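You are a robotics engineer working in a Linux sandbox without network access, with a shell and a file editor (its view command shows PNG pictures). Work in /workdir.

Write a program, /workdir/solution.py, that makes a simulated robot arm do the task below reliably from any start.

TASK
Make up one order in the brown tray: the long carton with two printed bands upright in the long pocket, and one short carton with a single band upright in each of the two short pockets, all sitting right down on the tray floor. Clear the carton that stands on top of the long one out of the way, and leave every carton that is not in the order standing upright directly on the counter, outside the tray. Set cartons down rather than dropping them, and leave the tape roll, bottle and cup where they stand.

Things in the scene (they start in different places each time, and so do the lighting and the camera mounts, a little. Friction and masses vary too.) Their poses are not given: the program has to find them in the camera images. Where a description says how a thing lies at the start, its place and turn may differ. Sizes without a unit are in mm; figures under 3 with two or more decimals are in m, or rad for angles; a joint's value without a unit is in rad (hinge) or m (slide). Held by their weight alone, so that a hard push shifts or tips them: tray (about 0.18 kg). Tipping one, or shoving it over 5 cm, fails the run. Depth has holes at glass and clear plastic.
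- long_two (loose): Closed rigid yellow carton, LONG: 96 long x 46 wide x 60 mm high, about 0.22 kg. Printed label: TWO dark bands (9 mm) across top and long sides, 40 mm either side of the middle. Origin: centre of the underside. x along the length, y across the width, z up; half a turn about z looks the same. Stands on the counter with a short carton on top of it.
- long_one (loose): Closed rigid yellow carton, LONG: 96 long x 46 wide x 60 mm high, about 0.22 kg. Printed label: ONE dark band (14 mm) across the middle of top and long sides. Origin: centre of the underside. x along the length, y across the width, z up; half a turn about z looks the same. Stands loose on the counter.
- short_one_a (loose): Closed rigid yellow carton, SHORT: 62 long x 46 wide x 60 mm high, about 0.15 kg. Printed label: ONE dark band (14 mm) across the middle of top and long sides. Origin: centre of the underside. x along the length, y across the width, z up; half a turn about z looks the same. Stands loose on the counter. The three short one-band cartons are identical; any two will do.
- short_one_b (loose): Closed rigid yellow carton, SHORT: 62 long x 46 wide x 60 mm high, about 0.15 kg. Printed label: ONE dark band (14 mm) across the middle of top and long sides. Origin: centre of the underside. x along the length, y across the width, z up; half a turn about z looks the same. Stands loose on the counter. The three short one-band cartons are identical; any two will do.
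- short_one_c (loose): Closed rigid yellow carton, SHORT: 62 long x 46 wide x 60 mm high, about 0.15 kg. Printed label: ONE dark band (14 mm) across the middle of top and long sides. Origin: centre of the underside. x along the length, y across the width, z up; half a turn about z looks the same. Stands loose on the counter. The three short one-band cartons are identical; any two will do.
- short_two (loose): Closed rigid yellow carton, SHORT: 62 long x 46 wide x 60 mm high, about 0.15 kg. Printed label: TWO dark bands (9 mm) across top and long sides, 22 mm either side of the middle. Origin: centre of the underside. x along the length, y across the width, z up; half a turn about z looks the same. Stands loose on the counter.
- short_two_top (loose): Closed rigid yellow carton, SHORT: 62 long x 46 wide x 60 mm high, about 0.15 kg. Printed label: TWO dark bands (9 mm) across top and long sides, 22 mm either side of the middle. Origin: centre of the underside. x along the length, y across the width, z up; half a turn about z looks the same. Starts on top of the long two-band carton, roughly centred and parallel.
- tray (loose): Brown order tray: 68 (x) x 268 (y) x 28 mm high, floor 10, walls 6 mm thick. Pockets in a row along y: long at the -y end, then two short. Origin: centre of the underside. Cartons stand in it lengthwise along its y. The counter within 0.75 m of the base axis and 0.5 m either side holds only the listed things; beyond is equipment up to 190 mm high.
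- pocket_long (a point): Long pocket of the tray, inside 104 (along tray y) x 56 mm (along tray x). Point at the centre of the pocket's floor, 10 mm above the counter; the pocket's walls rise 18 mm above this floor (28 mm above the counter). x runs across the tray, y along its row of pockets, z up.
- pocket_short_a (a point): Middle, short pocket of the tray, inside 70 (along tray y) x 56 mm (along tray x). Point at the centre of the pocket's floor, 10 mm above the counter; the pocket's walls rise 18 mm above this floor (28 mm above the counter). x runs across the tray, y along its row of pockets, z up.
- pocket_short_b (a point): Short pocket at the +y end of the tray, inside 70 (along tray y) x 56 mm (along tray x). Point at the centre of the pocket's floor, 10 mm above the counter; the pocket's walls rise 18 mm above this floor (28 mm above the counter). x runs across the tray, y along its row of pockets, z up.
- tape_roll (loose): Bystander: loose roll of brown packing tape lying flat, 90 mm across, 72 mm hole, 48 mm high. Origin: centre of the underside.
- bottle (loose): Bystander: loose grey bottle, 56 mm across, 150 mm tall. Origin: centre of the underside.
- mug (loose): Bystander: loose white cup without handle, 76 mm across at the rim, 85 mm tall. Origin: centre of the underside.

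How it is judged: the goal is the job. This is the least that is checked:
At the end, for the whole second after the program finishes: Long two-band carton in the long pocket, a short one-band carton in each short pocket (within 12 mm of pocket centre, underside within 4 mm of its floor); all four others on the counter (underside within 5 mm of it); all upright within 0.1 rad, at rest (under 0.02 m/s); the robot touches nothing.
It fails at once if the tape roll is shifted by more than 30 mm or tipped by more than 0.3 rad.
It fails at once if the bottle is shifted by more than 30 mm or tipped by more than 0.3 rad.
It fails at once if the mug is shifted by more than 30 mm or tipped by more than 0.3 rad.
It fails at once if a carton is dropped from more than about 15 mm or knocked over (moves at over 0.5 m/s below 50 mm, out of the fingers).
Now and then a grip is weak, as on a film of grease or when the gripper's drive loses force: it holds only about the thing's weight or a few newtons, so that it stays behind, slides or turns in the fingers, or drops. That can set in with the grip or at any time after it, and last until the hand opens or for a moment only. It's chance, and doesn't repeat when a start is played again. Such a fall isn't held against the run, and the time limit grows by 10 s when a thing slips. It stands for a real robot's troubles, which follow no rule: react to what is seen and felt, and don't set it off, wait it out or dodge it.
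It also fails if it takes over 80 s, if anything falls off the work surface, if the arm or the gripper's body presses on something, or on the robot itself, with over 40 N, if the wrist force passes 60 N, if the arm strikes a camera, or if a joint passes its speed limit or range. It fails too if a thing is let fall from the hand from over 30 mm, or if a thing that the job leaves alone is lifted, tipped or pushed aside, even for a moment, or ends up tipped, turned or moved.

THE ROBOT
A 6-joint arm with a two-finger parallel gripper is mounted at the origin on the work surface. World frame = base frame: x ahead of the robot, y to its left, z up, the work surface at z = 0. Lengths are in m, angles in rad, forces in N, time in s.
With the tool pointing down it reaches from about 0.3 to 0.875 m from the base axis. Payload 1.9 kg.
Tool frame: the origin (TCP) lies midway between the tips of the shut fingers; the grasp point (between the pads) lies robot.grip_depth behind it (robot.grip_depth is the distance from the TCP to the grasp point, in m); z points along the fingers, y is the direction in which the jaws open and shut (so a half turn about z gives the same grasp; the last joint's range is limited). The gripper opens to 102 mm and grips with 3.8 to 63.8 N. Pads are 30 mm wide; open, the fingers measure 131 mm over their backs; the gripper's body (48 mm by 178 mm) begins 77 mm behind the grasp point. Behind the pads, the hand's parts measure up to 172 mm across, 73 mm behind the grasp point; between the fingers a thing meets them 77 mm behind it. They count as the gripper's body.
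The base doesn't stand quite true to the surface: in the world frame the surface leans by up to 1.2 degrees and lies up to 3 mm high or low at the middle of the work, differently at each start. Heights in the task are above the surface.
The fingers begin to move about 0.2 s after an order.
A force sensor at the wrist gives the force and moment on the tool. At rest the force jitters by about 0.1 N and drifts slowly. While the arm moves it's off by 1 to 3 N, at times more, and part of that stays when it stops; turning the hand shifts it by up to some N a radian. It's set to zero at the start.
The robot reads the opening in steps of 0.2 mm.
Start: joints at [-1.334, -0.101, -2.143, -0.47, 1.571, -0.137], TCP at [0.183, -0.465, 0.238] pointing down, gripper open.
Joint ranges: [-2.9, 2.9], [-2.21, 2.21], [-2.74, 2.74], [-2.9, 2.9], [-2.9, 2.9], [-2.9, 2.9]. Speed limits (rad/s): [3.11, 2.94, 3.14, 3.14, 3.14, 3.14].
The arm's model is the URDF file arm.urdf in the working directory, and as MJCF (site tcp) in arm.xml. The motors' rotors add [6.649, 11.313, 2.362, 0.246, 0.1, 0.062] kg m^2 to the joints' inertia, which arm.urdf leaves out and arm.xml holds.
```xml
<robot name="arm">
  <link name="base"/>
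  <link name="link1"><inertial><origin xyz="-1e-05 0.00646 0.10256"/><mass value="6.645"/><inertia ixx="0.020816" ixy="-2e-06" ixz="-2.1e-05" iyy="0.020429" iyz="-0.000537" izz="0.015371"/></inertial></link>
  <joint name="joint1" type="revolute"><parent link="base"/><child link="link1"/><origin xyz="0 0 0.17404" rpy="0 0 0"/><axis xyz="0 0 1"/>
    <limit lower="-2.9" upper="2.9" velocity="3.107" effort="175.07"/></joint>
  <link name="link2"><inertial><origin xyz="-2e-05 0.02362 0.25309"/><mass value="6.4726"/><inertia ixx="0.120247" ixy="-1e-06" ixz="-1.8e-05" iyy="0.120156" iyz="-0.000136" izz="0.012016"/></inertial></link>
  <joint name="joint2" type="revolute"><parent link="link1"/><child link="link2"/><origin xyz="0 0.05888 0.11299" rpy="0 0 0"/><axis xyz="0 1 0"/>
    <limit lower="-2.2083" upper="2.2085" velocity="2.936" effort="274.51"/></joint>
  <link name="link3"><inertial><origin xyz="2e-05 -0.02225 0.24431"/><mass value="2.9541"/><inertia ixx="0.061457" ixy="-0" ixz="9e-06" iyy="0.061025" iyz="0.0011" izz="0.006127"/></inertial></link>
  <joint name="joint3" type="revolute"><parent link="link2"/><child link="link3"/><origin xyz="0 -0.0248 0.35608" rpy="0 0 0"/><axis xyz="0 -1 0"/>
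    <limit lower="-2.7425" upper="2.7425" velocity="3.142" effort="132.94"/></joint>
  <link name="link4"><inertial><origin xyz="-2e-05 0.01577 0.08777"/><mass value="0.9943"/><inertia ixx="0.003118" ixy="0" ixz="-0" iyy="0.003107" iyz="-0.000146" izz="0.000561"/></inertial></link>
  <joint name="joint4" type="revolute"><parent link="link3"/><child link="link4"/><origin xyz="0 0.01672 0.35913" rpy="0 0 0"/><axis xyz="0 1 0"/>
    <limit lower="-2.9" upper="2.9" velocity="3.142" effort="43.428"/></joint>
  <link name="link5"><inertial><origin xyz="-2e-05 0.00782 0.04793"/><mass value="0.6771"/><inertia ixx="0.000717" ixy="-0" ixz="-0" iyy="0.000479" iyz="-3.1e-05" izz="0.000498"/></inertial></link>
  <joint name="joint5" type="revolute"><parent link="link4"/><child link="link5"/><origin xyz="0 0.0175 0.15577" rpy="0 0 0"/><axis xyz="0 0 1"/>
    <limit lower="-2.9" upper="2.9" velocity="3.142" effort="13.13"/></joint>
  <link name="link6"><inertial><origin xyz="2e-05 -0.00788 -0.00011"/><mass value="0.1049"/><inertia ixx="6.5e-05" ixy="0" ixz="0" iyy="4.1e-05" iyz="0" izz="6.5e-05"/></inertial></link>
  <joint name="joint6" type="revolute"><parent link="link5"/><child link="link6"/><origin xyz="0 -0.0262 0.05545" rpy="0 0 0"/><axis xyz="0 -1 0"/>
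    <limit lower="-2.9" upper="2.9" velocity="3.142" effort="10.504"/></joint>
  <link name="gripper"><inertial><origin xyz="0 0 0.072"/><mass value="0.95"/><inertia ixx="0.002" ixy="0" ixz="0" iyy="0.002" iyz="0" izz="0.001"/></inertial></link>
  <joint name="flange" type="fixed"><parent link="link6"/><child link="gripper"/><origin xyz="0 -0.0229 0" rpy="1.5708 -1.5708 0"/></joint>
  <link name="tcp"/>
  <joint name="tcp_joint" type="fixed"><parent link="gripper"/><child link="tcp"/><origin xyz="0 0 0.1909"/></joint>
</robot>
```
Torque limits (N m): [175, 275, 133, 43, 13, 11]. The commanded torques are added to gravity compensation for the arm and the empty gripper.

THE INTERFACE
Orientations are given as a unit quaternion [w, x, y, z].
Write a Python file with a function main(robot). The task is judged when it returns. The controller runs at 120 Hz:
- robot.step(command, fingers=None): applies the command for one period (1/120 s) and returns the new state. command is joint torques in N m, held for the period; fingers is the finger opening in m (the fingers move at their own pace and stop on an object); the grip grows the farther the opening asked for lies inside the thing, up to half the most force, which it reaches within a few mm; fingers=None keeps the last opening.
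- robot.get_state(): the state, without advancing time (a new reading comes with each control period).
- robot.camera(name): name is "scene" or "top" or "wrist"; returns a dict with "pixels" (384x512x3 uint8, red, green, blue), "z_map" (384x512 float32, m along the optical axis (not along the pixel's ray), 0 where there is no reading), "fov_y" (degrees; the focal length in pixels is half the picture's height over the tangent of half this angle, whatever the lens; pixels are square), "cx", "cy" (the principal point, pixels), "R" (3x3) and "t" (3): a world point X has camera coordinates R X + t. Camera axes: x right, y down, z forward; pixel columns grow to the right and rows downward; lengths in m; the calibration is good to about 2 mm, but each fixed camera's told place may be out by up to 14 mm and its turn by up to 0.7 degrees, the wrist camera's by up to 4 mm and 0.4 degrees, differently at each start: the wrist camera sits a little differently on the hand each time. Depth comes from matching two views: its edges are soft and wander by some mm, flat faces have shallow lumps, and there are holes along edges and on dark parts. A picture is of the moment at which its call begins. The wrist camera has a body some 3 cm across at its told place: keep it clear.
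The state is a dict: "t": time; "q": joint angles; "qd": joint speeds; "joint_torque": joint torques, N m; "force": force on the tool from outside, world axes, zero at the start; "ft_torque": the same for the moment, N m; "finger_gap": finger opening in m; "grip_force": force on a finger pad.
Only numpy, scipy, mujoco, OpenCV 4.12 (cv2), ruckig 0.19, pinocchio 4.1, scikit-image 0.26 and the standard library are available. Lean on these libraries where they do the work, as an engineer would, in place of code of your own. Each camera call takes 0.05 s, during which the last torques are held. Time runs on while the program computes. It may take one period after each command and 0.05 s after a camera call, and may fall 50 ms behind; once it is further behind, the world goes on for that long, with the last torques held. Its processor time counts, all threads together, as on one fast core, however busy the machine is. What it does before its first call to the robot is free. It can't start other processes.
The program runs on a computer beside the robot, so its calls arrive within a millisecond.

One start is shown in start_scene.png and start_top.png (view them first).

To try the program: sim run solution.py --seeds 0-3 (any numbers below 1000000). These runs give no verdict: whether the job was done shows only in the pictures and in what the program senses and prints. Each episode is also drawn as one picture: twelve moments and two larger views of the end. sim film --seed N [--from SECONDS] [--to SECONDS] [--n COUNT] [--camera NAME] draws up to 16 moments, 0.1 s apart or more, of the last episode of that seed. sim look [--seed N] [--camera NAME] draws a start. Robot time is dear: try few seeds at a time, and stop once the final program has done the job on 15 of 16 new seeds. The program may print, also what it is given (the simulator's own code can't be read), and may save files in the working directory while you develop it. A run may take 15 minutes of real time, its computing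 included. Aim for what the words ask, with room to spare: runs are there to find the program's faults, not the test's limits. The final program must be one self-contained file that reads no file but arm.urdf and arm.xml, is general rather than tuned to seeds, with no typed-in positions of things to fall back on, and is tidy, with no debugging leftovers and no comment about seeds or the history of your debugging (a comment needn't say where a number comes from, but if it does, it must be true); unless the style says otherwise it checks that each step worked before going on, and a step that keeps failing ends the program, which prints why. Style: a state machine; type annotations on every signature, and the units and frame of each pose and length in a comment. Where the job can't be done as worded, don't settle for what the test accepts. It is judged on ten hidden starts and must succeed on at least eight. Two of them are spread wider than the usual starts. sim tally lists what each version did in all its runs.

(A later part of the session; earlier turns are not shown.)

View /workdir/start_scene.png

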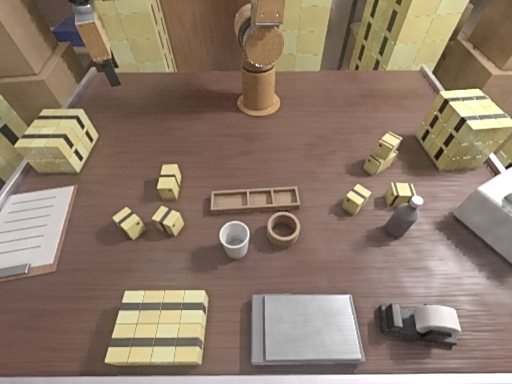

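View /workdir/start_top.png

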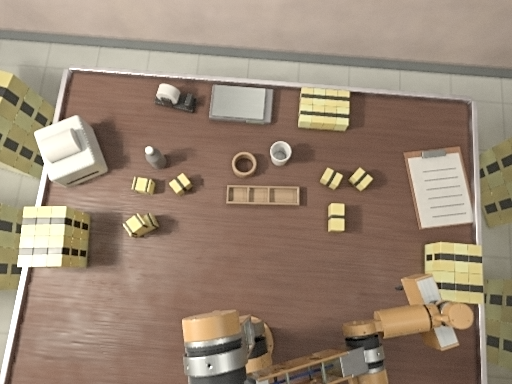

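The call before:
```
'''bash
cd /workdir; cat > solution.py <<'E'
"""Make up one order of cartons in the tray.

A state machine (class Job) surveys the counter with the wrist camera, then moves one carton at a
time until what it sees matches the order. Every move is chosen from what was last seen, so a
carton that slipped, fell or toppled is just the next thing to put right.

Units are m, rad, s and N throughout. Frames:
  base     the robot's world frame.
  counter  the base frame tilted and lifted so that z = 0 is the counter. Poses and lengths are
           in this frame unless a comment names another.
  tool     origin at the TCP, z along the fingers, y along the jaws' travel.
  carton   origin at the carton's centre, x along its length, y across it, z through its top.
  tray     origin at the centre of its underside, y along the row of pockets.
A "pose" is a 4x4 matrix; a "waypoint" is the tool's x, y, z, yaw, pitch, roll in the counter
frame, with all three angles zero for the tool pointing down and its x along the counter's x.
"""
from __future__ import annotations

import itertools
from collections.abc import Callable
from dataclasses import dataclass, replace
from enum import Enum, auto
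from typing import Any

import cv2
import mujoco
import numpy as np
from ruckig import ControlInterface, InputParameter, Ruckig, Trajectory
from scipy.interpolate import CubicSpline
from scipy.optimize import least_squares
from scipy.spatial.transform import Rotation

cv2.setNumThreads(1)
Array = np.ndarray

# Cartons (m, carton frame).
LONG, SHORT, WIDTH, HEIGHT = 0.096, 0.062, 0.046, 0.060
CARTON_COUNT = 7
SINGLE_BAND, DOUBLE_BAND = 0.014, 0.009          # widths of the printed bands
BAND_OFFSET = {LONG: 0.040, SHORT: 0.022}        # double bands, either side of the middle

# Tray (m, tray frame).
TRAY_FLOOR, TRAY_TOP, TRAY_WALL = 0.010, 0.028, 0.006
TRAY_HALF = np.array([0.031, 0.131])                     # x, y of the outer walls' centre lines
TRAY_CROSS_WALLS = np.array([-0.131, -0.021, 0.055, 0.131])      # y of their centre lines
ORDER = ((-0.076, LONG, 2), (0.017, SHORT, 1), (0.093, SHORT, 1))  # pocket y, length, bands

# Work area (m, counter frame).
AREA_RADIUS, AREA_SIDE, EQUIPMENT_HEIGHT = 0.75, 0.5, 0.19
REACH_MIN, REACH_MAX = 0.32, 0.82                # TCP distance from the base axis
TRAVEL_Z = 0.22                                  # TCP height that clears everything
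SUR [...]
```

    facing_up[raised] = np.abs(normals[:, 2]) > 0.62 * np.linalg.norm(normals, axis=1)
    facing_up = cv2.morphologyEx(facing_up, cv2.MORPH_CLOSE, disc(1))
    facing_up = cv2.morphologyEx(facing_up, cv2.MORPH_OPEN, disc(2))
    count, labels, stats, _ = cv2.connectedComponentsWithStats(facing_up)
    blind = view.hand.copy()
    blind[:2] = blind[-2:] = blind[:, :2] = blind[:, -2:] = True
    cartons = []
    for label in range(1, count):
        left, top, width, height, area = stats[label]
        if area < 120:
            continue
        window = np.s_[max(top - 12, 0):top + height + 12, max(left - 12, 0):left + width + 12]
        points, valid = view.points[window], view.valid[window]
        core = (labels[window] == label) & valid
        middle, normal = fit_plane(points[core], 0.002)
        tolerance = 0.002 + 0.012 * float(np.median(view.shot.depth[window][core])) ** 2
        on_plane = (valid & (np.abs((points - middle) @ normal) < tolerance)).astype(np.uint8)
        on_plane = cv2.morphologyEx(on_plane, cv2.MORPH_CLOSE, disc(2))
        pieces = cv2.connectedComponents(cv2.morphologyEx(on_plane, cv2.MORPH_OPEN, disc(2)))[1]
        piece = np.bincount(pieces[core]).argmax()
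        region = pieces == piece
        if piece == 0 or blind[window][cv2.dilate(region.astype(np.uint8), disc(1)) > 0].any():
            continue
        rays, eye = view.rays[window][region], view.camera[:3, 3]
        hits = eye + rays * ((middle - eye) @ normal / (rays @ normal))[:, None]
        axes = counter_frame(middle, normal)[:3, :3]
        centre, angle, sides = fit_rectangle((hits - middle) @ axes[:, :2])
        face = make_pose(axes, middle) @ level_pose(np.append(centre, 0), angle)
        carton = carton_from_face(view, face, sides)
        if carton is not None:
            cartons.append(carton)
    return cartons


def wall_distance(xy: Array) -> Array:
    """Distance from points (tray frame) to the nearest centre line of a tray wall."""
    x, y = xy[..., 0], xy[..., 1]
    beyond_x, beyond_y = np.abs(x) - TRAY_HALF[0], np.abs(y) - TRAY_HALF[1]
    to_cross = np.abs(y[..., None] - TRAY_CROSS_WALLS).min(axis=-1)
    return np.minimum(np.hypot(beyond_x, np.maximum(beyond_y, 0)),
                      np.hypot(to_cross, np.maximum(beyond_x, 0)))


def wall_points(view: View) -> Array:
    """The xy of points at the height of the tray's rim and not on the flank of a taller thing."""
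    z = view.points[..., 2]
    taller = cv2.dilate((view.valid & (z > TRAY_TOP + 0.01)).astype(np.uint8), disc(6)) > 0
    points = view.points[view.valid & ~taller & (z > TRAY_TOP - 0.007)]
    return points[in_area(points), :2].astype(float)


def refine_tray(points: Array, guess: Array) -> tuple[Array, float]:
    """The tray pose near guess that fits wall points, and the share of near points it explains."""
    local = (points - guess[:2, 3]) @ guess[:2, :2]
    local = local[(np.abs(local) < TRAY_HALF + 0.02).all(axis=1)]
    if len(local) < 150:
        return guess, 0.0
    local = local[::max(1, len(local) // 1500)]

    def moved(shift: Array) -> Array:
        return level_pose(np.array([shift[0], shift[1], 0.0]), shift[2] * 10)

    def misfit(shift: Array) -> Array:
        pose = moved(shift)
        return np.append(wall_distance((local - pose[:2, 3]) @ pose[:2, :2]), 0.5 * shift)

    fit = least_squares(misfit, np.zeros(3), loss="cauchy", f_scale=0.004, x_scale=0.01)
    return guess @ moved(fit.x), float(np.mean(fit.fun < TRAY_WALL * 0.8))


def find_tray(points: Array) -> Array | None:
    """The tray's pose, by matching its plan to wall points at every turn."""
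    cell, half = 0.004, 36
    if len(points) < 150:
        return None
    corner = points.min(axis=0) - (half + 1) * cell
    index = np.rint((points - corner) / cell).astype(int)
    image = np.zeros(index.max(axis=0) + half + 2, np.float32)
    image[index[:, 0], index[:, 1]] = 1
    grid = np.moveaxis(np.mgrid[-half:half + 1, -half:half + 1], 0, -1) * cell
    best_score, guess = -np.inf, np.eye(4)
    for yaw in np.radians(np.arange(0, 180, 4)):
        plan = np.exp(-(wall_distance(grid @ level_pose(UP, yaw)[:2, :2]) / 0.006) ** 2)
        scores = cv2.matchTemplate(image, plan.astype(np.float32), cv2.TM_CCORR)
        if scores.max() > best_score:
            at = np.array(np.unravel_index(scores.argmax(), scores.shape)) + half
            best_score, guess = scores.max(), level_pose(np.append(corner + at * cell, 0), yaw)
    fits = [refine_tray(points, guess @ level_pose(np.zeros(3), turn)) for turn in (0, np.pi)]
    pose, share = max(fits, key=lambda fit: fit[1])
    return pose if share > 0.75 else None


def calibrate(views: list[View], marks: list[list[Array]], counter: Array,
              mount: Array) -> tuple[Array, Array]:
    """Correct the counter frame (in the base frame) and the camera mount (in the tool frame).

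    marks lists, per view, points of things that stood still. With the right mount all views agree
    on those points and on one counter plane, however the hand was turned.
    """
    to_camera = [np.linalg.inv(view.camera) for view in views]
    floors = [counter_points(view) for view in views]
    floors = [transform(pose, floor[::max(1, len(floor) // 200)])
              for pose, floor in zip(to_camera, floors)]
    owner = np.concatenate([[i] * len(points) for i, points in enumerate(marks)]).astype(int)
    rough = np.array([point for points in marks for point in points])
    local = np.array([transform(to_camera[i], point[None])[0] for i, point in zip(owner, rough)])
    first, second = np.nonzero(np.triu(np.linalg.norm(rough[:, None] - rough, axis=-1) < 0.025, 1))

    def corrected(x: Array) -> tuple[Array, Array]:
        tilt = make_pose(Rotation.from_rotvec([x[0], x[1], 0]).as_matrix(), UP * x[2])
        turn = Rotation.from_rotvec(x[3:6]).as_matrix()
        return counter @ tilt, make_pose(turn @ mount[:3, :3], mount[:3, 3] + [x[6], x[7], 0])

    def misfit(x: Array) -> Array:
        new_counter, new_mount = corrected(x)
        cameras = np.linalg.inv(new_counter) @ np.array([v.shot.tool for v in views]) @ new_mount
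        heights = [transform(camera, floor)[:, 2] for camera, floor in zip(cameras, floors)]
        placed = transform(cameras[owner], local[:, None])[:, 0, :2]
        return np.concatenate([*heights, 2 * (placed[first] - placed[second]).ravel(), 0.2 * x[3:]])

    return corrected(least_squares(misfit, np.zeros(8), loss="soft_l1", f_scale=0.003).x)


def measure_grip(shot: Shot, mount: Array, carton: Carton, in_hand: Array) -> Array | None:
    """The carton's pose in the tool frame, starting from in_hand; None if it is not in the hand.

    The pads leave it free only to slide and turn in the tool's xz plane, so its section in that
    plane is fitted to a strip of depth down the middle of the jaws.
    """
    eye = mount[:3, 3]
    tcp = np.linalg.inv(mount)[:3, 3]
    column = round(tcp[0] / tcp[2] * shot.focal + shot.principal[0])
    rows = np.arange(shot.depth.shape[0])[::-1]
    depth = np.median(shot.depth[rows, column - 5:column + 6], axis=1)
    strip = transform(mount, shot.rays(rows, column) * depth[:, None])[depth > 0]
    strip = strip[np.flatnonzero(strip[:, 2] < -PALM + 0.006).max(initial=0) + 6:]
    jumps = np.flatnonzero(np.linalg.norm(np.diff(strip, axis=0), axis=1) > 0.006)
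    strip = strip[:jumps[0] + 1] if len(jumps) else strip
    if len(strip) < 25 or strip[:20, 2].min() > 0.005:
        return None
    section = np.argsort(np.abs(in_hand[1, :3]))[:2]        # carton axes in the tool's xz plane
    half = carton.size[section] / 2
    corners = np.array(list(itertools.product((-1, 1), repeat=2))) * half

    def moved(x: Array) -> Array:
        turn = Rotation.from_rotvec([0, x[2] * 25, 0]).as_matrix()
        return make_pose(turn @ in_hand[:3, :3], in_hand[:3, 3] + [x[0], 0, x[1]])

    def bearing(points: Array) -> Array:
        return np.arctan2(points[..., 0] - eye[0], points[..., 2] - eye[2])

    def misfit(x: Array) -> Array:
        pose = moved(x)
        axes = pose[:3, section]
        surface = (np.abs((strip[::3] - pose[:3, 3]) @ axes) - half).max(axis=1)
        skyline = bearing(pose[:3, 3] + corners @ axes.T).max() - bearing(strip[-1])
        return np.concatenate([surface, [0.3 * skyline], 0.05 * x])

    fit = least_squares(misfit, np.zeros(3), loss="soft_l1", f_scale=0.002, x_scale=0.01,
                        max_nfev=20)
    return moved(fit.x)


class HeightMap:
    """The height of whatever stands on each cell of the counter."""

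    CELL = 0.002
    CORNER = np.array([-0.1, -0.9])         # xy of cell (0, 0)
    SHAPE = (550, 900)

    def __init__(self) -> None:
        self.xy = np.moveaxis(np.indices(self.SHAPE), 0, -1) * self.CELL + self.CORNER
        self.height = np.where(in_area(self.xy), 0, EQUIPMENT_HEIGHT).astype(np.float32)
        self.seen = np.zeros(self.SHAPE, bool)

    def cells(self, points: Array) -> tuple[Array, Array]:
        return tuple(np.clip((points[..., i] - self.CORNER[i]) / self.CELL + 0.5,
                             0, self.SHAPE[i] - 1).astype(np.int32) for i in (0, 1))

    def add(self, view: View) -> None:
        depth = np.where(view.valid, view.shot.depth, 9).astype(np.float32)
        smeared = depth - cv2.erode(depth, disc(2)) > 0.012     # behind a depth edge
        points = view.points[view.valid & ~smeared]
        fresh = np.full(self.SHAPE, -1, np.float32)
        np.maximum.at(fresh, self.cells(points), np.where(points[:, 2] > 0.007, points[:, 2], 0))
        covered = cv2.morphologyEx((fresh >= 0).astype(np.uint8), cv2.MORPH_CLOSE, disc(2)) > 0
        fresh = np.where(fresh >= 0, fresh, cv2.dilate(fresh, disc(1)).clip(0))
        lowered = covered & self.seen & (fresh < self.height - 0.005)
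        tops = np.column_stack([self.xy[lowered], self.height[lowered]])
        covered[lowered] = view.project(tops)[3]        # a top out of frame may still be there
        self.height[covered] = fresh[covered]
        self.seen |= covered

    def footprint(self, carton: Carton, margin: float) -> Array:
        mask = np.zeros(self.SHAPE, np.uint8)
        outline = cv2.convexHull(np.column_stack(self.cells(carton.corners)[::-1]))
        cv2.fillConvexPoly(mask, outline, 1)
        return cv2.dilate(mask, disc(round(margin / self.CELL))) > 0

    def without(self, carton: Carton) -> Array:
        """The heights as they will be once the carton is lifted off."""
        support = HEIGHT if carton.corners[:, 2].min() > HEIGHT - 0.01 else 0.0
        return np.where(self.footprint(carton, 0.006), np.float32(support), self.height)

    def with_tray(self, height: Array, tray: Array) -> Array:
        """The heights with the tray filled in to its rim."""
        block = np.zeros(self.SHAPE, np.float32)
        x, y = TRAY_HALF + TRAY_WALL / 2
        corners = transform(tray, np.array([[x, y, 0], [x, -y, 0], [-x, -y, 0], [-x, y, 0]]))
        cv2.fillConvexPoly(block, np.column_stack(self.cells(corners)[::-1]), TRAY_TOP)
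        return np.maximum(height, block)

    def distance_to(self, blocked: Array) -> Array:
        free = (~blocked).astype(np.uint8)
        return cv2.distanceTransform(free, cv2.DIST_L2, 5).clip(max=500) * self.CELL

    def clearance(self, height: Array, points: Array) -> Array:
        """For each set of points (..., N, 3), the least side gap to a thing that is as high."""
        step = 0.004
        rows, columns = self.cells(points)
        top, left = max(rows.min() - 15, 0), max(columns.min() - 15, 0)
        window = height[top:rows.max() + 16, left:columns.max() + 16]
        level = np.clip(points[..., 2] / step - 1, 0, window.max() / step + 1).astype(np.int32)
        gaps = np.array([self.distance_to(window >= n * step) for n in range(level.max() + 1)])
        return gaps[level, rows - top, columns - left].min(axis=-1)


# ---------------------------------------------------------------------------------- planning

@dataclass
class Move:
    """How one carton gets from where it is to where it belongs."""
    carton: Carton
    pocket: int | None      # index into ORDER, or None for a place on the counter
    goal: Array             # the carton's pose at the end
    in_hand: Array          # the carton's pose in the tool frame
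    size: float             # m between the pads
    cost: float

    @property
    def gap(self) -> float:
        return min(self.size + JAW_SPARE, OPEN_GAP)

    @property
    def pick(self) -> Array:
        return to_waypoint(self.carton.pose @ np.linalg.inv(self.in_hand))

    @property
    def place(self) -> Array:
        return to_waypoint(self.goal @ np.linalg.inv(self.in_hand))

    @property
    def floor(self) -> float:
        """Height of what the carton will stand on."""
        return replace(self.carton, pose=self.goal).corners[:, 2].min()


def grasps(carton: Carton, axis: int) -> tuple[Array, Array]:
    """Tool poses with the jaws along one of the carton's axes, and a cost for each."""
    poses, costs = [], []
    sideways = (0.0, -0.015, 0.015) if carton.length == LONG and axis else (0.0, -0.007, 0.007)
    for sign in (1, -1):
        jaws = sign * carton.pose[:3, axis]
        down = unit(jaws * jaws[2] - UP)
        ahead = np.cross(jaws, down)
        for pitch in np.radians([0, 12, -12, 24, -24, 35, -35, 45, -45]):
            fingers = np.cos(pitch) * down + np.sin(pitch) * ahead
            rotation = np.column_stack([np.cross(jaws, fingers), jaws, fingers])
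            for up, shift in itertools.product((0.0, 0.007, 0.013), sideways):
                poses.append(make_pose(rotation, carton.centre - up * down + shift * ahead))
                costs.append(2.5 * abs(pitch) + 60 * up + 70 * abs(shift) + 1.5 * (axis != 1))
    return np.array(poses), np.array(costs)


class Planner:
    """Chooses grasps, places and routes that keep the hand and its load clear of everything."""

    def __init__(self, arm: Arm, chart: HeightMap, height: Array, camera: Array) -> None:
        self.arm, self.chart = arm, chart
        self.height = height        # the height map without the carton to be moved
        self.camera = camera        # camera position in the tool frame

    def free_spot(self, near: Array, keep_off: list[Array]) -> Array | None:
        """The xy of a roomy place on the counter, close to near and away from keep_off."""
        xy = self.chart.xy[::5, ::5]
        room = self.chart.distance_to((self.height > 0.012) | ~self.chart.seen)[::5, ::5]
        radius = np.linalg.norm(xy, axis=-1)
        cost = np.linalg.norm(xy - near[:2], axis=-1) + 8 * np.maximum(0.11 - room, 0)
        for point in keep_off:
            cost += 3 * np.maximum(0.17 - np.linalg.norm(xy - point[:2], axis=-1), 0)
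        usable = (room > 0.07) & in_area(xy, 0.06) & (radius > REACH_MIN + 0.06)
        return xy[usable][cost[usable].argmin()] if usable.any() else None

    def best_move(self, carton: Carton, goals: list[Array], pocket: int | None) -> Move | None:
        """The cheapest reachable grasp that suits both the carton's place and one of the goals."""
        options = []
        for axis, size in enumerate(carton.size):
            if abs(carton.pose[2, axis]) > 0.72 or (size == LONG and carton.pose[2, 2] > 0.9):
                continue
            picks, costs = grasps(carton, axis)
            hand = hand_points(min(size + JAW_SPARE, OPEN_GAP), self.camera, 0.009)
            gaps = self.chart.clearance(self.height, transform(picks, hand))
            usable = gaps >= GRASP_CLEARANCE
            picks, costs, gaps = picks[usable], costs[usable], gaps[usable]
            in_hand = np.linalg.inv(picks) @ carton.pose
            for goal in goals:
                places = goal @ np.linalg.inv(in_hand)
                usable = np.flatnonzero((places[:, 2, 2] < -np.cos(0.9))
                                        & (np.abs(places[:, 2, 1]) < 0.3))
                if not len(usable):
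                    continue
                least = np.minimum(gaps[usable], self.chart.clearance(
                    self.height, transform(places[usable], hand)))
                for i, gap in zip(usable, least):
                    if gap >= GRASP_CLEARANCE:
                        cost = (costs[i] + 350 * max(0.012 - gap, 0) + 1 + places[i, 2, 2]
                                + self.turning_cost(picks[i], places[i]))
                        options.append(Move(carton, pocket, goal, in_hand[i], size, cost))
        for move in sorted(options, key=lambda option: option.cost)[:200]:
            ends = (move.pick, move.place)
            above = (np.array([*end[:2], TRAVEL_Z, *end[3:]]) for end in ends)
            if all(self.arm.reaches(waypoint) for waypoint in (*ends, *above)):
                return move
        return None

    def turning_cost(self, pick: Array, place: Array) -> float:
        """A small cost for the last joint's turns to pick and on to place (tool poses)."""
        start, end = (wrap(heading(pose[:3, 3]) - heading(pose[:3, 0])) for pose in (pick, place))
        return 0.15 * abs(start - self.arm.reference[5]) + 0.2 * abs(end - start)

    def route(self, move: Move) -> Array | None:
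        """Level waypoints from above the tool to above the place: low, and round things."""
        start, end = self.arm.waypoint, move.place
        near, wide = (cv2.dilate(self.height, disc(round(margin / self.chart.CELL)))
                      for margin in (CARRY_CLEARANCE, 0.024))

        def load(step: float) -> Array:
            return np.vstack([transform(move.in_hand, move.carton.outline(step)),
                              hand_points(move.size, self.camera, step)])

        def curves(controls: Array, count: int) -> Array:
            s = np.linspace(0, 1, count)[:, None]
            weights = np.hstack([(1 - s) ** 3, 3 * s * (1 - s) ** 2, 3 * s * s * (1 - s), s ** 3])
            paths = np.zeros((len(controls), count, 6))
            paths[..., :2] = weights @ controls
            paths[..., 3:] = start[3:] + ease(s, 0.0, 0.92) * (end[3:] - start[3:])
            return paths

        def rate(controls: Array, count: int, step: float) -> tuple[Array, Array]:
            """Each curve's lowest safe TCP height, and its cost."""
            paths = curves(controls, count)
            turned = transform(to_poses(np.column_stack([np.zeros((count, 3)), paths[0, :, 3:]])),
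                               load(step)).astype(np.float32)
            cells = self.chart.cells(turned[..., :2] + paths[:, :, None, :2].astype(np.float32))
            z = (near[cells].clip(0.01) - turned[..., 2]).max(axis=(1, 2)) + CARRY_HEADROOM
            over = turned[..., 2] < turned[..., 2].min() + 0.015
            floor = np.where(over, 0.035, turned[..., 2] + z[:, None, None] - CARRY_HEADROOM)
            close = (wide[cells] > floor).any(axis=2)[:, 1:]
            over_tray = (near[cells] > np.where(over, 0.015, 1)).any(axis=2)[:, 1:]
            strides = np.linalg.norm(np.diff(paths[..., :2], axis=1), axis=-1)
            cost = (strides * (1 + 2 * close + 2 * over_tray)).sum(axis=1) + 12 * z
            radius = np.linalg.norm(paths[..., :2], axis=-1)
            in_reach = (radius.min(axis=1) > min(REACH_MIN, radius[0, 0] - 0.01)) & (
                radius.max(axis=1) < REACH_MAX)
            return z, np.where(in_reach, cost, np.inf)

        def handles(waypoint: Array, other: Array) -> list[Array]:
            angles = waypoint[3] + np.arange(8) * np.pi / 4
            fan = np.column_stack([np.cos(angles), np.sin(angles)])
            return [(2 * waypoint[:2] + other[:2]) / 3,
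                    *(waypoint[:2] + 0.11 * fan), *(waypoint[:2] + 0.26 * fan)]

        controls = np.array([(start[:2], a, b, end[:2])
                             for a in handles(start, end) for b in handles(end, start)])
        controls = controls[np.argsort(rate(controls, 28, 0.025)[1])[:16]]
        heights, costs = rate(controls, 140, 0.009)
        for i in np.argsort(costs)[:np.isfinite(costs).sum()]:
            path = curves(controls[i:i + 1], 33)[0]
            path[:, 2] = max(heights[i], start[2] + 0.012)
            if self.arm.solve_path(path, self.arm.reference) is not None:
                return path
        return None


# ----------------------------------------------------------------------------- state machine

class State(Enum):
    SURVEY = auto()     # find everything and calibrate the camera
    CHOOSE = auto()     # decide what is still to do
    SEARCH = auto()     # look for a carton that is not accounted for
    INSPECT = auto()    # measure the chosen carton from close by
    GRASP = auto()
    CARRY = auto()
    SLIPPED = auto()    # the carton moved in the hand, or left it
    LOWER = auto()
    RELEASE = auto()
    VERIFY = auto()     # look at what the move left behind
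    DONE = auto()


class Job:
    """Each state is a method that does one step, checks it and names the next state."""

    def __init__(self, robot: Any) -> None:
        self.chart = HeightMap()
        self.robot = robot
        self.arm = Arm(robot)
        picture = robot.camera("wrist")
        camera = np.linalg.inv(make_pose(picture["R"], picture["t"]))       # base frame
        self.mount = np.linalg.inv(self.arm.tool) @ camera      # camera pose in the tool frame
        self.cartons: list[Carton] = []
        self.tray = np.eye(4)                   # tray pose, set by the survey
        self.leads: list[Array] = []            # waypoints from which a missing carton may show
        self.move: Move | None = None
        self.last_check = 0.0                   # s, when the grip was last looked at
        self.failures = 0

    def run(self) -> None:
        steps = {State.SURVEY: self.survey, State.CHOOSE: self.choose, State.SEARCH: self.search,
                 State.INSPECT: self.inspect, State.GRASP: self.grasp, State.CARRY: self.carry,
                 State.SLIPPED: self.slipped, State.LOWER: self.lower,
                 State.RELEASE: self.release, State.VERIFY: self.verify}
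        state = State.SURVEY
        while state is not State.DONE:
            state = steps[state]()
            if self.failures > MAX_FAILURES and state in (State.SURVEY, State.CHOOSE):
                raise GiveUp(f"{self.failures} steps have failed, as listed above")
        self.say("the order is made up")

    def say(self, message: str) -> None:
        print(f"{self.arm.state['t']:5.1f} s  {message}")

    def failed(self, reason: str) -> None:
        self.failures += 1
        self.say(reason)

    # Looking.

    def shoot(self) -> Shot:
        tool = self.arm.tool_in_base(self.robot.get_state()["q"])
        picture = self.robot.camera("wrist")
        depth = picture["z_map"].astype(np.float32)
        depth = np.where(depth > 0, depth, cv2.medianBlur(depth, 5))
        focal = depth.shape[0] / 2 / np.tan(np.radians(picture["fov_y"]) / 2)
        return Shot(picture["pixels"], depth, focal, np.array([picture["cx"], picture["cy"]]), tool)

    def shoot_from(self, waypoint: Array) -> Shot:
        self.arm.travel(waypoint)
        self.arm.hold(0.08)
        return self.shoot()

    def view_of(self, shot: Shot) -> View:
        return View(shot, self.arm.counter, self.mount)

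    def look_from(self, waypoint: Array) -> list[Carton]:
        return self.absorb(self.view_of(self.shoot_from(waypoint)))

    def vantage(self, point: Array, yaw: float, z: float = TRAVEL_Z) -> Array:
        """A reachable waypoint with the camera about over a point, turned to yaw if it can be."""
        for turn in (0, np.pi, np.pi / 2, -np.pi / 2):
            pose = level_pose(np.array([point[0], point[1], z]), yaw + turn)
            waypoint = to_waypoint(pose @ make_pose(DOWN, np.array([-0.03, 0, 0])))
            waypoint[:2] *= max(1.0, (REACH_MIN + 0.02) / np.hypot(*waypoint[:2]))
            if self.arm.reaches(waypoint):
                return waypoint
        raise GiveUp(f"the camera cannot be brought over {point[:2].round(3)}")

    def absorb(self, view: View) -> list[Carton]:
        """Update the map and the list of cartons from a view; return the cartons in it."""
        self.chart.add(view)
        found = find_cartons(view)
        kept = []
        for old in self.cartons:
            again = [new for new in found if np.linalg.norm(new.centre - old.centre) < 0.035]
            for new in again:
                agreement = new.pose[:3, 2] @ old.pose[:3, 2]
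                if old.top_known and not new.top_known and abs(agreement) > 0.9:
                    new.top_known = True
                    if agreement < 0:
                        new.pose = new.pose @ make_pose(DOWN, np.zeros(3))
            if not again and not view.sees_through(old.centre):
                kept.append(old)
        self.cartons = kept + found
        return found

    def track_tray(self, view: View) -> bool:
        """Measure the tray again in a view taken over it. False if it cannot be made out."""
        points = wall_points(view)
        tray, share = refine_tray(points, self.tray)
        tray = tray if share > 0.85 else find_tray(points)
        if tray is None:
            return False
        self.tray = tray if tray[:3, 1] @ self.tray[:3, 1] > 0 else tray @ level_pose(0 * UP, np.pi)
        return True

    def find_top(self, carton: Carton) -> bool:
        """Tell a toppled carton's banded top from its blank underside by looking from the side."""
        for side in (1, -1):
            face = carton.pose @ make_pose(np.eye(3), UP * side * HEIGHT / 2)
            point = carton.centre + side * 0.19 * unit(carton.pose[:3, 2] * (1, 1, 0))
            if np.hypot(*point[:2]) > REACH_MAX - 0.03 or side * carton.pose[2, 2] < -0.2:
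                continue
            view = self.view_of(self.shoot_from(
                self.vantage(point, heading(carton.pose[:3, 2]) + np.pi / 2)))
            bands, wrong = read_bands(view, face, carton.length, WIDTH)
            if wrong < 0.12:
                if bool(bands) != (side > 0):
                    carton.pose = carton.pose @ make_pose(DOWN, np.zeros(3))
                carton.top_known = True
                return True
        return False

    def survey_waypoints(self) -> list[Array]:
        return [np.array([SURVEY_RADIUS * np.cos(a), SURVEY_RADIUS * np.sin(a), SURVEY_Z, a, 0, 0])
                for a in SURVEY_BEARINGS]

    # Judging and planning.

    def pocket_pose(self, pocket: int) -> Array:
        """The pose of a carton seated in a pocket."""
        centre = np.array([0, ORDER[pocket][0], TRAY_FLOOR + HEIGHT / 2])
        return self.tray @ level_pose(centre, np.pi / 2)

    def fills(self, carton: Carton, pocket: int) -> bool:
        return ((carton.length, carton.bands) == ORDER[pocket][1:] and carton.upright_at(TRAY_FLOOR)
                and np.linalg.norm(carton.centre - self.pocket_pose(pocket)[:3, 3]) < 0.009)

    def planner(self, height: Array) -> Planner:
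        return Planner(self.arm, self.chart, self.chart.with_tray(height, self.tray),
                       self.mount[:3, 3])

    def plan(self, carton: Carton, pocket: int | None) -> Move | None:
        """A move into a pocket, or with pocket None to a free place on the counter."""
        planner = self.planner(self.chart.without(carton))
        if pocket is not None:
            goals = [self.pocket_pose(pocket) @ level_pose(0 * UP, turn) for turn in (0, np.pi)]
            return planner.best_move(carton, goals, pocket)
        keep_off = [self.pocket_pose(i)[:3, 3] for i in range(len(ORDER))]
        if carton.upright_at(HEIGHT) or carton.upright_at(0.0):
            keep_off.append(carton.centre)
        spot = planner.free_spot(carton.centre, keep_off)
        if spot is None:
            return None
        top_axis = np.abs(carton.pose[2, :3]).argmax()
        up = carton.pose[:3, top_axis] * np.sign(carton.pose[2, top_axis])
        as_it_lies = Rotation.align_vectors([UP], [up])[0].as_matrix() @ carton.pose[:3, :3]
        yaw = heading(carton.pose[:3, 0])
        for rotation, tall in ((level_pose(UP, yaw)[:3, :3], HEIGHT),
                               (as_it_lies, carton.size[top_axis])):
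            goals = [level_pose(np.append(spot, tall / 2), turn) @ make_pose(rotation, 0 * UP)
                     for turn in np.arange(6) * np.pi / 3]
            move = planner.best_move(carton, goals, None)
            if move is not None:
                return move
        return None

    def plan_for(self, candidates: list[Carton], pocket: int | None) -> Move | None:
        """The best move of any of the cartons to the pocket, or failing that to open ground."""
        for target in dict.fromkeys((pocket, None)):
            moves = [move for carton in candidates if (move := self.plan(carton, target))]
            if moves:
                return min(moves, key=lambda move: move.cost + 2 * np.linalg.norm(
                    move.goal[:3, 3] - move.carton.centre))
        return None

    # Feeling.

    def bump_alarm(self, limit: float = BUMP_FORCE) -> Callable[[], bool]:
        rest = self.arm.resting_force()
        return lambda: bool(np.linalg.norm(self.arm.state["force"] - rest) > limit)

    def holding(self) -> bool:
        return abs(self.arm.state["finger_gap"] - self.move.size) < 0.006

    def seen_in_hand(self) -> Array | None:
        """The carton's pose in the tool frame as the camera sees it now."""
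        self.last_check = self.arm.state["t"]
        return measure_grip(self.shoot(), self.mount, self.move.carton, self.move.in_hand)

    def grip_failing(self) -> bool:
        """Feel the grip every period, and look at it a few times a second."""
        if not self.holding() or self.arm.state["grip_force"] < FIRM_GRIP:
            return True
        if self.arm.state["t"] < self.last_check + 0.2:
            return False
        seen = self.seen_in_hand()
        if seen is None:
            return True
        before, now = (replace(self.move.carton, pose=pose).corners
                       for pose in (self.move.in_hand, seen))
        return bool(np.linalg.norm(now - before, axis=1).max() > SLIP_LIMIT)

    def held_carton(self) -> Carton:
        return replace(self.move.carton, pose=self.arm.tool @ self.move.in_hand)

    # States.

    def survey(self) -> State:
        shots = [self.shoot_from(waypoint) for waypoint in self.survey_waypoints()]
        floor = np.vstack([counter_points(self.view_of(shot)) for shot in shots])
        self.arm.counter = self.arm.counter @ counter_frame(*fit_plane(floor, 0.004))
        views = [self.view_of(shot) for shot in shots]
        tray = find_tray(np.vstack([wall_points(view) for view in views]))
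        if tray is None:
            self.failed("the tray was not found")
            return State.SURVEY
        # Two close views of the tray, with the hand turned far round between them.
        for turn in (0.0, 2.45):
            waypoint = self.vantage(tray[:3, 3], heading(tray[:3, 3]) + turn, TRAVEL_Z + 0.07)
            views.append(self.view_of(self.shoot_from(waypoint)))
        marks = [[carton.centre for carton in find_cartons(view)] for view in views]
        for view, points in zip(views[-2:], marks[-2:]):
            pose, share = refine_tray(wall_points(view), tray)
            if share < 0.8:
                self.failed("the tray could not be measured")
                return State.SURVEY
            points += [pose[:3, 3] + pose[:3, 1] * y + UP * TRAY_TOP for y, _, _ in ORDER]
        self.arm.counter, self.mount = calibrate(views, marks, self.arm.counter, self.mount)
        views = [self.view_of(view.shot) for view in views]
        for view in views:
            self.absorb(view)
            self.arm.hold(0.03)
        points = np.vstack([wall_points(view) for view in views[-2:]])
        self.tray = max((refine_tray(points, tray @ level_pose(0 * UP, turn))
                         for turn in (0, np.pi)), key=lambda fit: fit[1])[0]
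        self.say(f"found the tray and {len(self.cartons)} cartons")
        return State.CHOOSE

    def choose(self) -> State:
        kinds = [(carton.length, carton.bands) for carton in self.cartons]
        covered = (LONG, 2) not in kinds and any(
            carton.corners[:, 2].min() > HEIGHT - 0.02 for carton in self.cartons)
        if len(self.cartons) + covered < CARTON_COUNT:
            return State.SEARCH
        pockets = range(len(ORDER))
        loose = [c for c in self.cartons if not any(self.fills(c, pocket) for pocket in pockets)]
        empty = [p for p in pockets if not any(self.fills(carton, p) for carton in self.cartons)]
        astray = [carton for carton in loose if not carton.upright_at(0.0)]
        if astray:
            candidates, pocket = [max(astray, key=lambda carton: carton.centre[2])], None
            if not candidates[0].top_known and not self.find_top(candidates[0]):
                self.failed("cannot see which way up a toppled carton is")
        elif empty:
            pocket = empty[0]
            candidates = [c for c in loose if (c.length, c.bands) == ORDER[pocket][1:]]
            if not candidates:
                return State.SEARCH
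        else:
            return State.DONE
        self.move = self.plan_for(candidates, pocket)
        if self.move is None:
            self.failed(f"no clear grasp on the carton at {candidates[0].centre.round(3)}")
            self.look_from(self.vantage(candidates[0].centre, self.arm.waypoint[3] + 1.0))
            return State.CHOOSE
        return State.INSPECT

    def search(self) -> State:
        if self.leads:
            self.look_from(self.leads.pop())
        else:
            self.failed("a carton is missing")
            self.arm.gap = OPEN_GAP
            self.leads = self.survey_waypoints() + [
                self.vantage(np.array([0.4 * np.cos(a), 0.4 * np.sin(a)]), a, SURVEY_Z)
                for a in (1.0, 0.0, -1.0)]
            self.leads.reverse()
        return State.CHOOSE

    def inspect(self) -> State:
        expected = self.move.carton
        self.arm.gap = OPEN_GAP
        found = [carton for carton in self.look_from(self.vantage(expected.centre, self.move.pick[3]))
                 if np.linalg.norm(carton.centre - expected.centre) < 0.02
                 and (carton.length, carton.bands) == (expected.length, expected.bands)]
        self.move = self.plan_for(found, self.move.pocket)
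        if self.move is None:
            self.failed("the carton is not as it seemed from afar")
            return State.CHOOSE
        carton, pocket = self.move.carton, self.move.pocket
        self.say(f"moving the {'long' if carton.length == LONG else 'short'} {carton.bands}-band "
                 f"carton to {'the counter' if pocket is None else f'pocket {pocket}'}")
        return State.GRASP

    def grasp(self) -> State:
        arm, move = self.arm, self.move
        arm.gap = move.gap
        pick, jaws = move.pick, to_poses(move.pick)[:3, 1]
        back = unit(UP - jaws * jaws[2])                # upwards, in the plane of the pads
        hover = pick + np.append(0.05 * back, np.zeros(3))
        above = np.array([*hover[:2], TRAVEL_Z, *hover[3:]])
        arm.travel(above)
        alarm = self.bump_alarm()
        self.leads = [self.vantage(move.carton.centre, pick[3])]
        if abs(jaws[2]) > 0.05 and not arm.line(hover, alarm=alarm):
            self.failed("the hand touched something on the way down")
            return State.RELEASE
        if not arm.line(pick, 0.3, 1.2, alarm):
            self.failed("the hand touched something on the way down")
            return State.RELEASE
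        arm.gap = move.size - SQUEEZE
        firm = arm.hold(0.9, lambda: self.holding() and arm.state["grip_force"] > 2 * FIRM_GRIP)
        seen = self.seen_in_hand() if firm else None
        if seen is None:
            self.failed("the fingers did not get a firm hold")
            return State.RELEASE
        self.chart.height = self.chart.without(move.carton)
        self.cartons.remove(move.carton)
        move.in_hand = seen
        return State.CARRY

    def carry(self) -> State:
        arm = self.arm
        path = self.planner(self.chart.height).route(self.move)
        if path is None:
            raise GiveUp("there is no clear route for the carton")
        bumped = self.bump_alarm()

        def alarm() -> bool:
            return bumped() or self.grip_failing()

        if arm.line(path[0], 0.2, 1.0, alarm) and arm.follow(path, 0.35, 1.0, alarm):
            return State.LOWER
        return State.SLIPPED

    def slipped(self) -> State:
        """Set the carton down at once to grip it afresh if there is room below, or carry on."""
        move = self.move
        self.failed("the grip failed")
        seen = self.seen_in_hand() if self.holding() else None
        if seen is None:
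            return State.RELEASE
        move.in_hand = seen
        held = self.held_carton()
        below = self.planner(self.chart.height).height[self.chart.footprint(held, 0.004)].max()
        if np.linalg.norm(held.centre[:2] - move.carton.centre[:2]) < 0.008:
            move.goal, move.pocket = move.carton.pose, None
        elif below < 0.012:
            turn = Rotation.from_matrix(held.pose[:3, :3] @ move.goal[:3, :3].T).as_euler("ZYX")[0]
            move.goal = level_pose(np.append(held.centre[:2], 0), turn) @ make_pose(
                move.goal[:3, :3], UP * (move.goal[2, 3] - move.floor))
            move.pocket = None
        elif self.failures <= MAX_FAILURES:
            return State.CARRY
        else:
            raise GiveUp("the grip keeps failing and there is no room to set the carton down")
        return State.LOWER

    def lower(self) -> State:
        arm, move = self.arm, self.move
        seen = self.seen_in_hand() if self.holding() else None
        if seen is None:
            self.failed("the carton left the hand")
            return State.RELEASE
        move.in_hand = seen
        place = to_waypoint(move.goal @ np.linalg.inv(seen), arm.waypoint[3])
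        arm.line(np.array([*place[:2], max(arm.waypoint[2], place[2]), *place[3:]]), 0.1, 1.0)
        if arm.waypoint[2] < place[2] + 0.005 or arm.rise_to(
                place[2] + 0.004, 0.08, 0.6, self.bump_alarm(2 * TOUCH_FORCE)):
            arm.rise_to(place[2] - 0.003, 0.015, 0.3, self.bump_alarm(TOUCH_FORCE))
        seen = self.seen_in_hand() if self.holding() else None
        if seen is None:
            return State.RELEASE
        move.in_hand = seen
        held = self.held_carton()
        if held.corners[:, 2].min() < move.floor + 0.006:
            return State.RELEASE
        self.failed("the carton came to rest too high")
        spot = self.planner(self.chart.height).free_spot(held.centre, [])
        if spot is None or self.failures > MAX_FAILURES:
            return State.RELEASE
        move.goal = make_pose(move.goal[:3, :3], np.append(spot, move.goal[2, 3] - move.floor))
        move.pocket = None
        return State.CARRY

    def release(self) -> State:
        arm = self.arm
        arm.gap = self.move.gap
        if not arm.hold(1.5, lambda: arm.state["finger_gap"] > arm.gap - 0.003):
            raise GiveUp("the fingers do not open")
        arm.rise_to(max(TRAVEL_Z, arm.waypoint[2]))
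        return State.VERIFY

    def verify(self) -> State:
        move, here = self.move, self.arm.waypoint
        self.arm.gap = OPEN_GAP
        self.arm.hold(0.6, lambda: self.arm.state["finger_gap"] > OPEN_GAP - 0.012)
        view = self.view_of(self.shoot_from(self.vantage(here, here[3])))
        found = self.absorb(view)
        self.leads.append(self.vantage(here, here[3] + np.pi / 2, SURVEY_Z))
        if found and min(np.linalg.norm(c.centre - move.goal[:3, 3]) for c in found) < 0.02:
            self.leads.pop()
        over_tray = np.abs((here[:2] - self.tray[:2, 3]) @ self.tray[:2, :2]) < TRAY_HALF + 0.12
        if over_tray.all() and (move.pocket is not None or self.failures):
            if move.pocket is None or not any(self.fills(c, move.pocket) for c in found):
                view = self.view_of(self.shoot_from(self.vantage(
                    self.tray[:3, 3], heading(self.tray[:3, 0]), TRAVEL_Z + 0.07)))
                found += self.absorb(view)
            if not self.track_tray(view):
                self.say("the tray is partly hidden; keeping its last pose")
        if move.pocket is not None and not any(self.fills(c, move.pocket) for c in found):
            self.failed(f"pocket {move.pocket} is not filled")
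        return State.CHOOSE


def main(robot: Any) -> None:
    job = Job(robot)
    try:
        job.run()
    except GiveUp as reason:
        job.say(f"giving up: {reason}")
    job.arm.hold(0.2)
E
cat > dev/trace.py <<'E'
# development wrapper: runs solution.py and records what it sensed
import sys, pickle, numpy as np, types, traceback, zlib
S=types.ModuleType('solution'); sys.modules['solution']=S; exec(compile(open('solution.py').read(),'solution.py','exec'),S.__dict__)
np.set_printoptions(precision=1,suppress=True,linewidth=200)
REC={'views':[],'log':[],'grips':[]}
def hook(cls,name,after):
    f=getattr(cls,name)
    def g(*a,**k):
        r=f(*a,**k); after(r,*a); return r
    setattr(cls,name,g)
hook(S.Job,'absorb',lambda r,j,v:REC['views'].append((j.arm.state['t'],v.shot.__dict__,j.arm.counter,j.mount)))
hook(S.Arm,'servo',lambda r,a,q,qd,qdd:REC['log'].append(np.r_[a.state['t'],q-(a.state['q']-qd/120),a.state['force'],a.state['finger_gap'],a.state['grip_force'],qd,q]))
def grip(r,j): REC['grips'].append((j.arm.state['t'],r,j.move.in_hand))
hook(S.Job,'seen_in_hand',grip)
hook(S.Job,'survey',lambda r,j:print('  mount',j.mount[:3,3]*1e3,'told',j.told[:3,3]*1e3,'tray',j.tray[:2,3]*1e3,round(S.heading(j.tray[:3,0]),3),[(int(c.length*1e3),c.bands,round(c.underside*1e3,1)) for c in j.cartons]))
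hook(S.Job,'__init__',lambda r,j,*a:setattr(j,'told',j.mount.copy()))
def ver(r,j):
    if j.move.pocket is not None:
        P=np.linalg.inv(j.pocket_pose(j.move.pocket)); c=min(j.cartons,key=lambda c:np.linalg.norm((P@c.pose)[:3,3])); E=P@c.pose
        print('         seat mm',E[:3,3]*1e3,'yaw deg',round(np.degrees(np.arctan(E[1,0]/E[0,0])),1),'tray',j.tray[:2,3]*1e3)
hook(S.Job,'verify',ver)
hook(S.Job,'grasp',lambda r,j:print('         grasp cost %.1f size %d pitch %.0f'%(j.move.cost,j.move.size*1e3,np.degrees(j.move.pick[4])),'in hand',j.move.in_hand[:3,3]*1e3))
hook(S.Planner,'route',lambda r,p,m:r is not None and print('         route z %.0f len %.2f'%(r[0,2]*1e3,np.linalg.norm(np.diff(r[:,:2],axis=0),axis=1).sum())))
hook(S.Job,'lower',lambda r,j:print('         lowered: gap to floor %.1f'%((j.held_carton().corners[:,2].min()-j.move.floor)*1e3),'F',j.arm.state['force']))
for n in 'survey choose search inspect grasp carry slipped lower release verify'.split():
    hook(S.Job,n,lambda r,j,n=n:REC.setdefault('states',[]).append((n,round(j.arm.state['t'],2))))
def main(robot):
    try: S.main(robot)
    except Exception: print(traceback.format_exc())
    k='%04x'%(zlib.crc32(REC['views'][0][1]['tool'].tobytes())&0xffff) if REC['views'] else 'x'
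    print('rec',k); pickle.dump(REC,open(f'dev/rec_{k}.pkl','wb'))
E
cat > dev/off.py <<'E'
import sys,pickle,time; sys.path.insert(0,'.')
from solution import *
np.set_printoptions(precision=1,suppress=True,linewidth=200)
o=pickle.load(open('dev/probe_0.pkl','rb'))
class R:
    def get_state(s): return {'q':o['shots'][2]['q']}
arm=Arm(R()); shots=[]
for c in o['shots'][2:11]:
    d=c['z_map']; d=np.where(d>0,d,cv2.medianBlur(d,5)); shots.append(Shot(c['pixels'],d,192/np.tan(np.radians(c['fov_y'])/2),np.array([c['cx'],c['cy']]),arm.tool_in_base(c['q'])))
    mount=np.linalg.inv(shots[-1].tool)@np.linalg.inv(make_pose(c['R'],c['t']))
C=counter_frame(*fit_plane(np.vstack([counter_points(View(s,np.eye(4),mount)) for s in shots]),.004))
H=HeightMap()
for s in shots:
    t=time.time(); v=View(s,C,mount); t1=time.time(); cs=find_cartons(v); t2=time.time(); H.add(v); t3=time.time(); T=find_tray(wall_points(v)); t4=time.time()
    print(np.diff([t,t1,t2,t3,t4])*1e3,[(int(c.length*1e3),c.bands,c.centre*1e3,round(heading(c.pose[:3,0])%np.pi,3),round(np.arccos(c.pose[2,2]),3)) for c in cs], None if T is None else (T[:2,3]*1e3,heading(T[:3,0])))
cv2.imwrite('pics/a.png',cv2.resize(cv2.applyColorMap((H.height/.2*255).clip(0,255).astype('u1'),cv2.COLORMAP_TURBO)[::-1,::-1],None,fx=2,fy=2,interpolation=0))
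E
python dev/off.py
```

View /workdir/pics/a.png

```text
[ 51.1  33.1  31.1 186.3] [] (array([ 421.9, -311.4]), 2.272496553545611)
[ 25.7  32.7  25.4 114.1] [(62, 2, array([ 578.8, -260.6,   90.2]), 0.606, np.float64(0.002))] (array([442.7, -27.5]), 0.22152448983587653)
[ 21.7  38.7  28.1 141. ] [] (array([442.3, -27. ]), 0.2228137880177971)
[ 15.4  46.3  23.3 126. ] [(62, 1, array([602.3, 190. ,  30.2]), 2.513, np.float64(0.012))] (array([441.5, -27.2]), 0.22595305629398602)
[ 12.   47.6  24.6 114.9] [(62, 1, array([601.6, 190.7,  29.6]), 2.535, np.float64(0.001)), (62, 0, array([655.2, -47.7,  28.5]), 1.695, np.float64(1.566)), (62, 1, array([456.2, 404.4,  30. ]), 1.807, np.float64(0.004)), (62, 1, array([448.8, 299.8,  29.9]), 1.95, np.float64(0.008))] (array([440.5, -26.9]), 0.22771285219194573)
[ 14.2  49.2  30.9 130.5] [(62, 1, array([455.4, 404.3,  29.6]), 1.812, np.float64(0.007)), (62, 1, array([600.2, 190.6,  29.4]), 2.522, np.float64(0.004)), (62, 1, array([447.7, 300.4,  29.6]), 1.97, np.float64(0.001))] (array([439.5, -28. ]), 0.2275440222217023)
[19.3 81.7 31.6 93.5] [(62, 1, array([456. , 404.1,  29.6]), 1.825, np.float64(0.005)), (62, 1, array([601.5, 190.9,  29.3]), 2.54, np.float64(0.002)), (62, 1, array([447.7, 299.9,  29.7]), 1.968, np.float64(0.003))] (array([440.4, -28.1]), 0.2252099482714501)
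[ 12.1  29.3  28.7 139.4] [] (array([441.7, -27.3]), 0.2272174761940202)
[ 16.9  33.5  28.9 178.4] [] (array([ 466.4, -135.2]), 0.2211617043552768)
```

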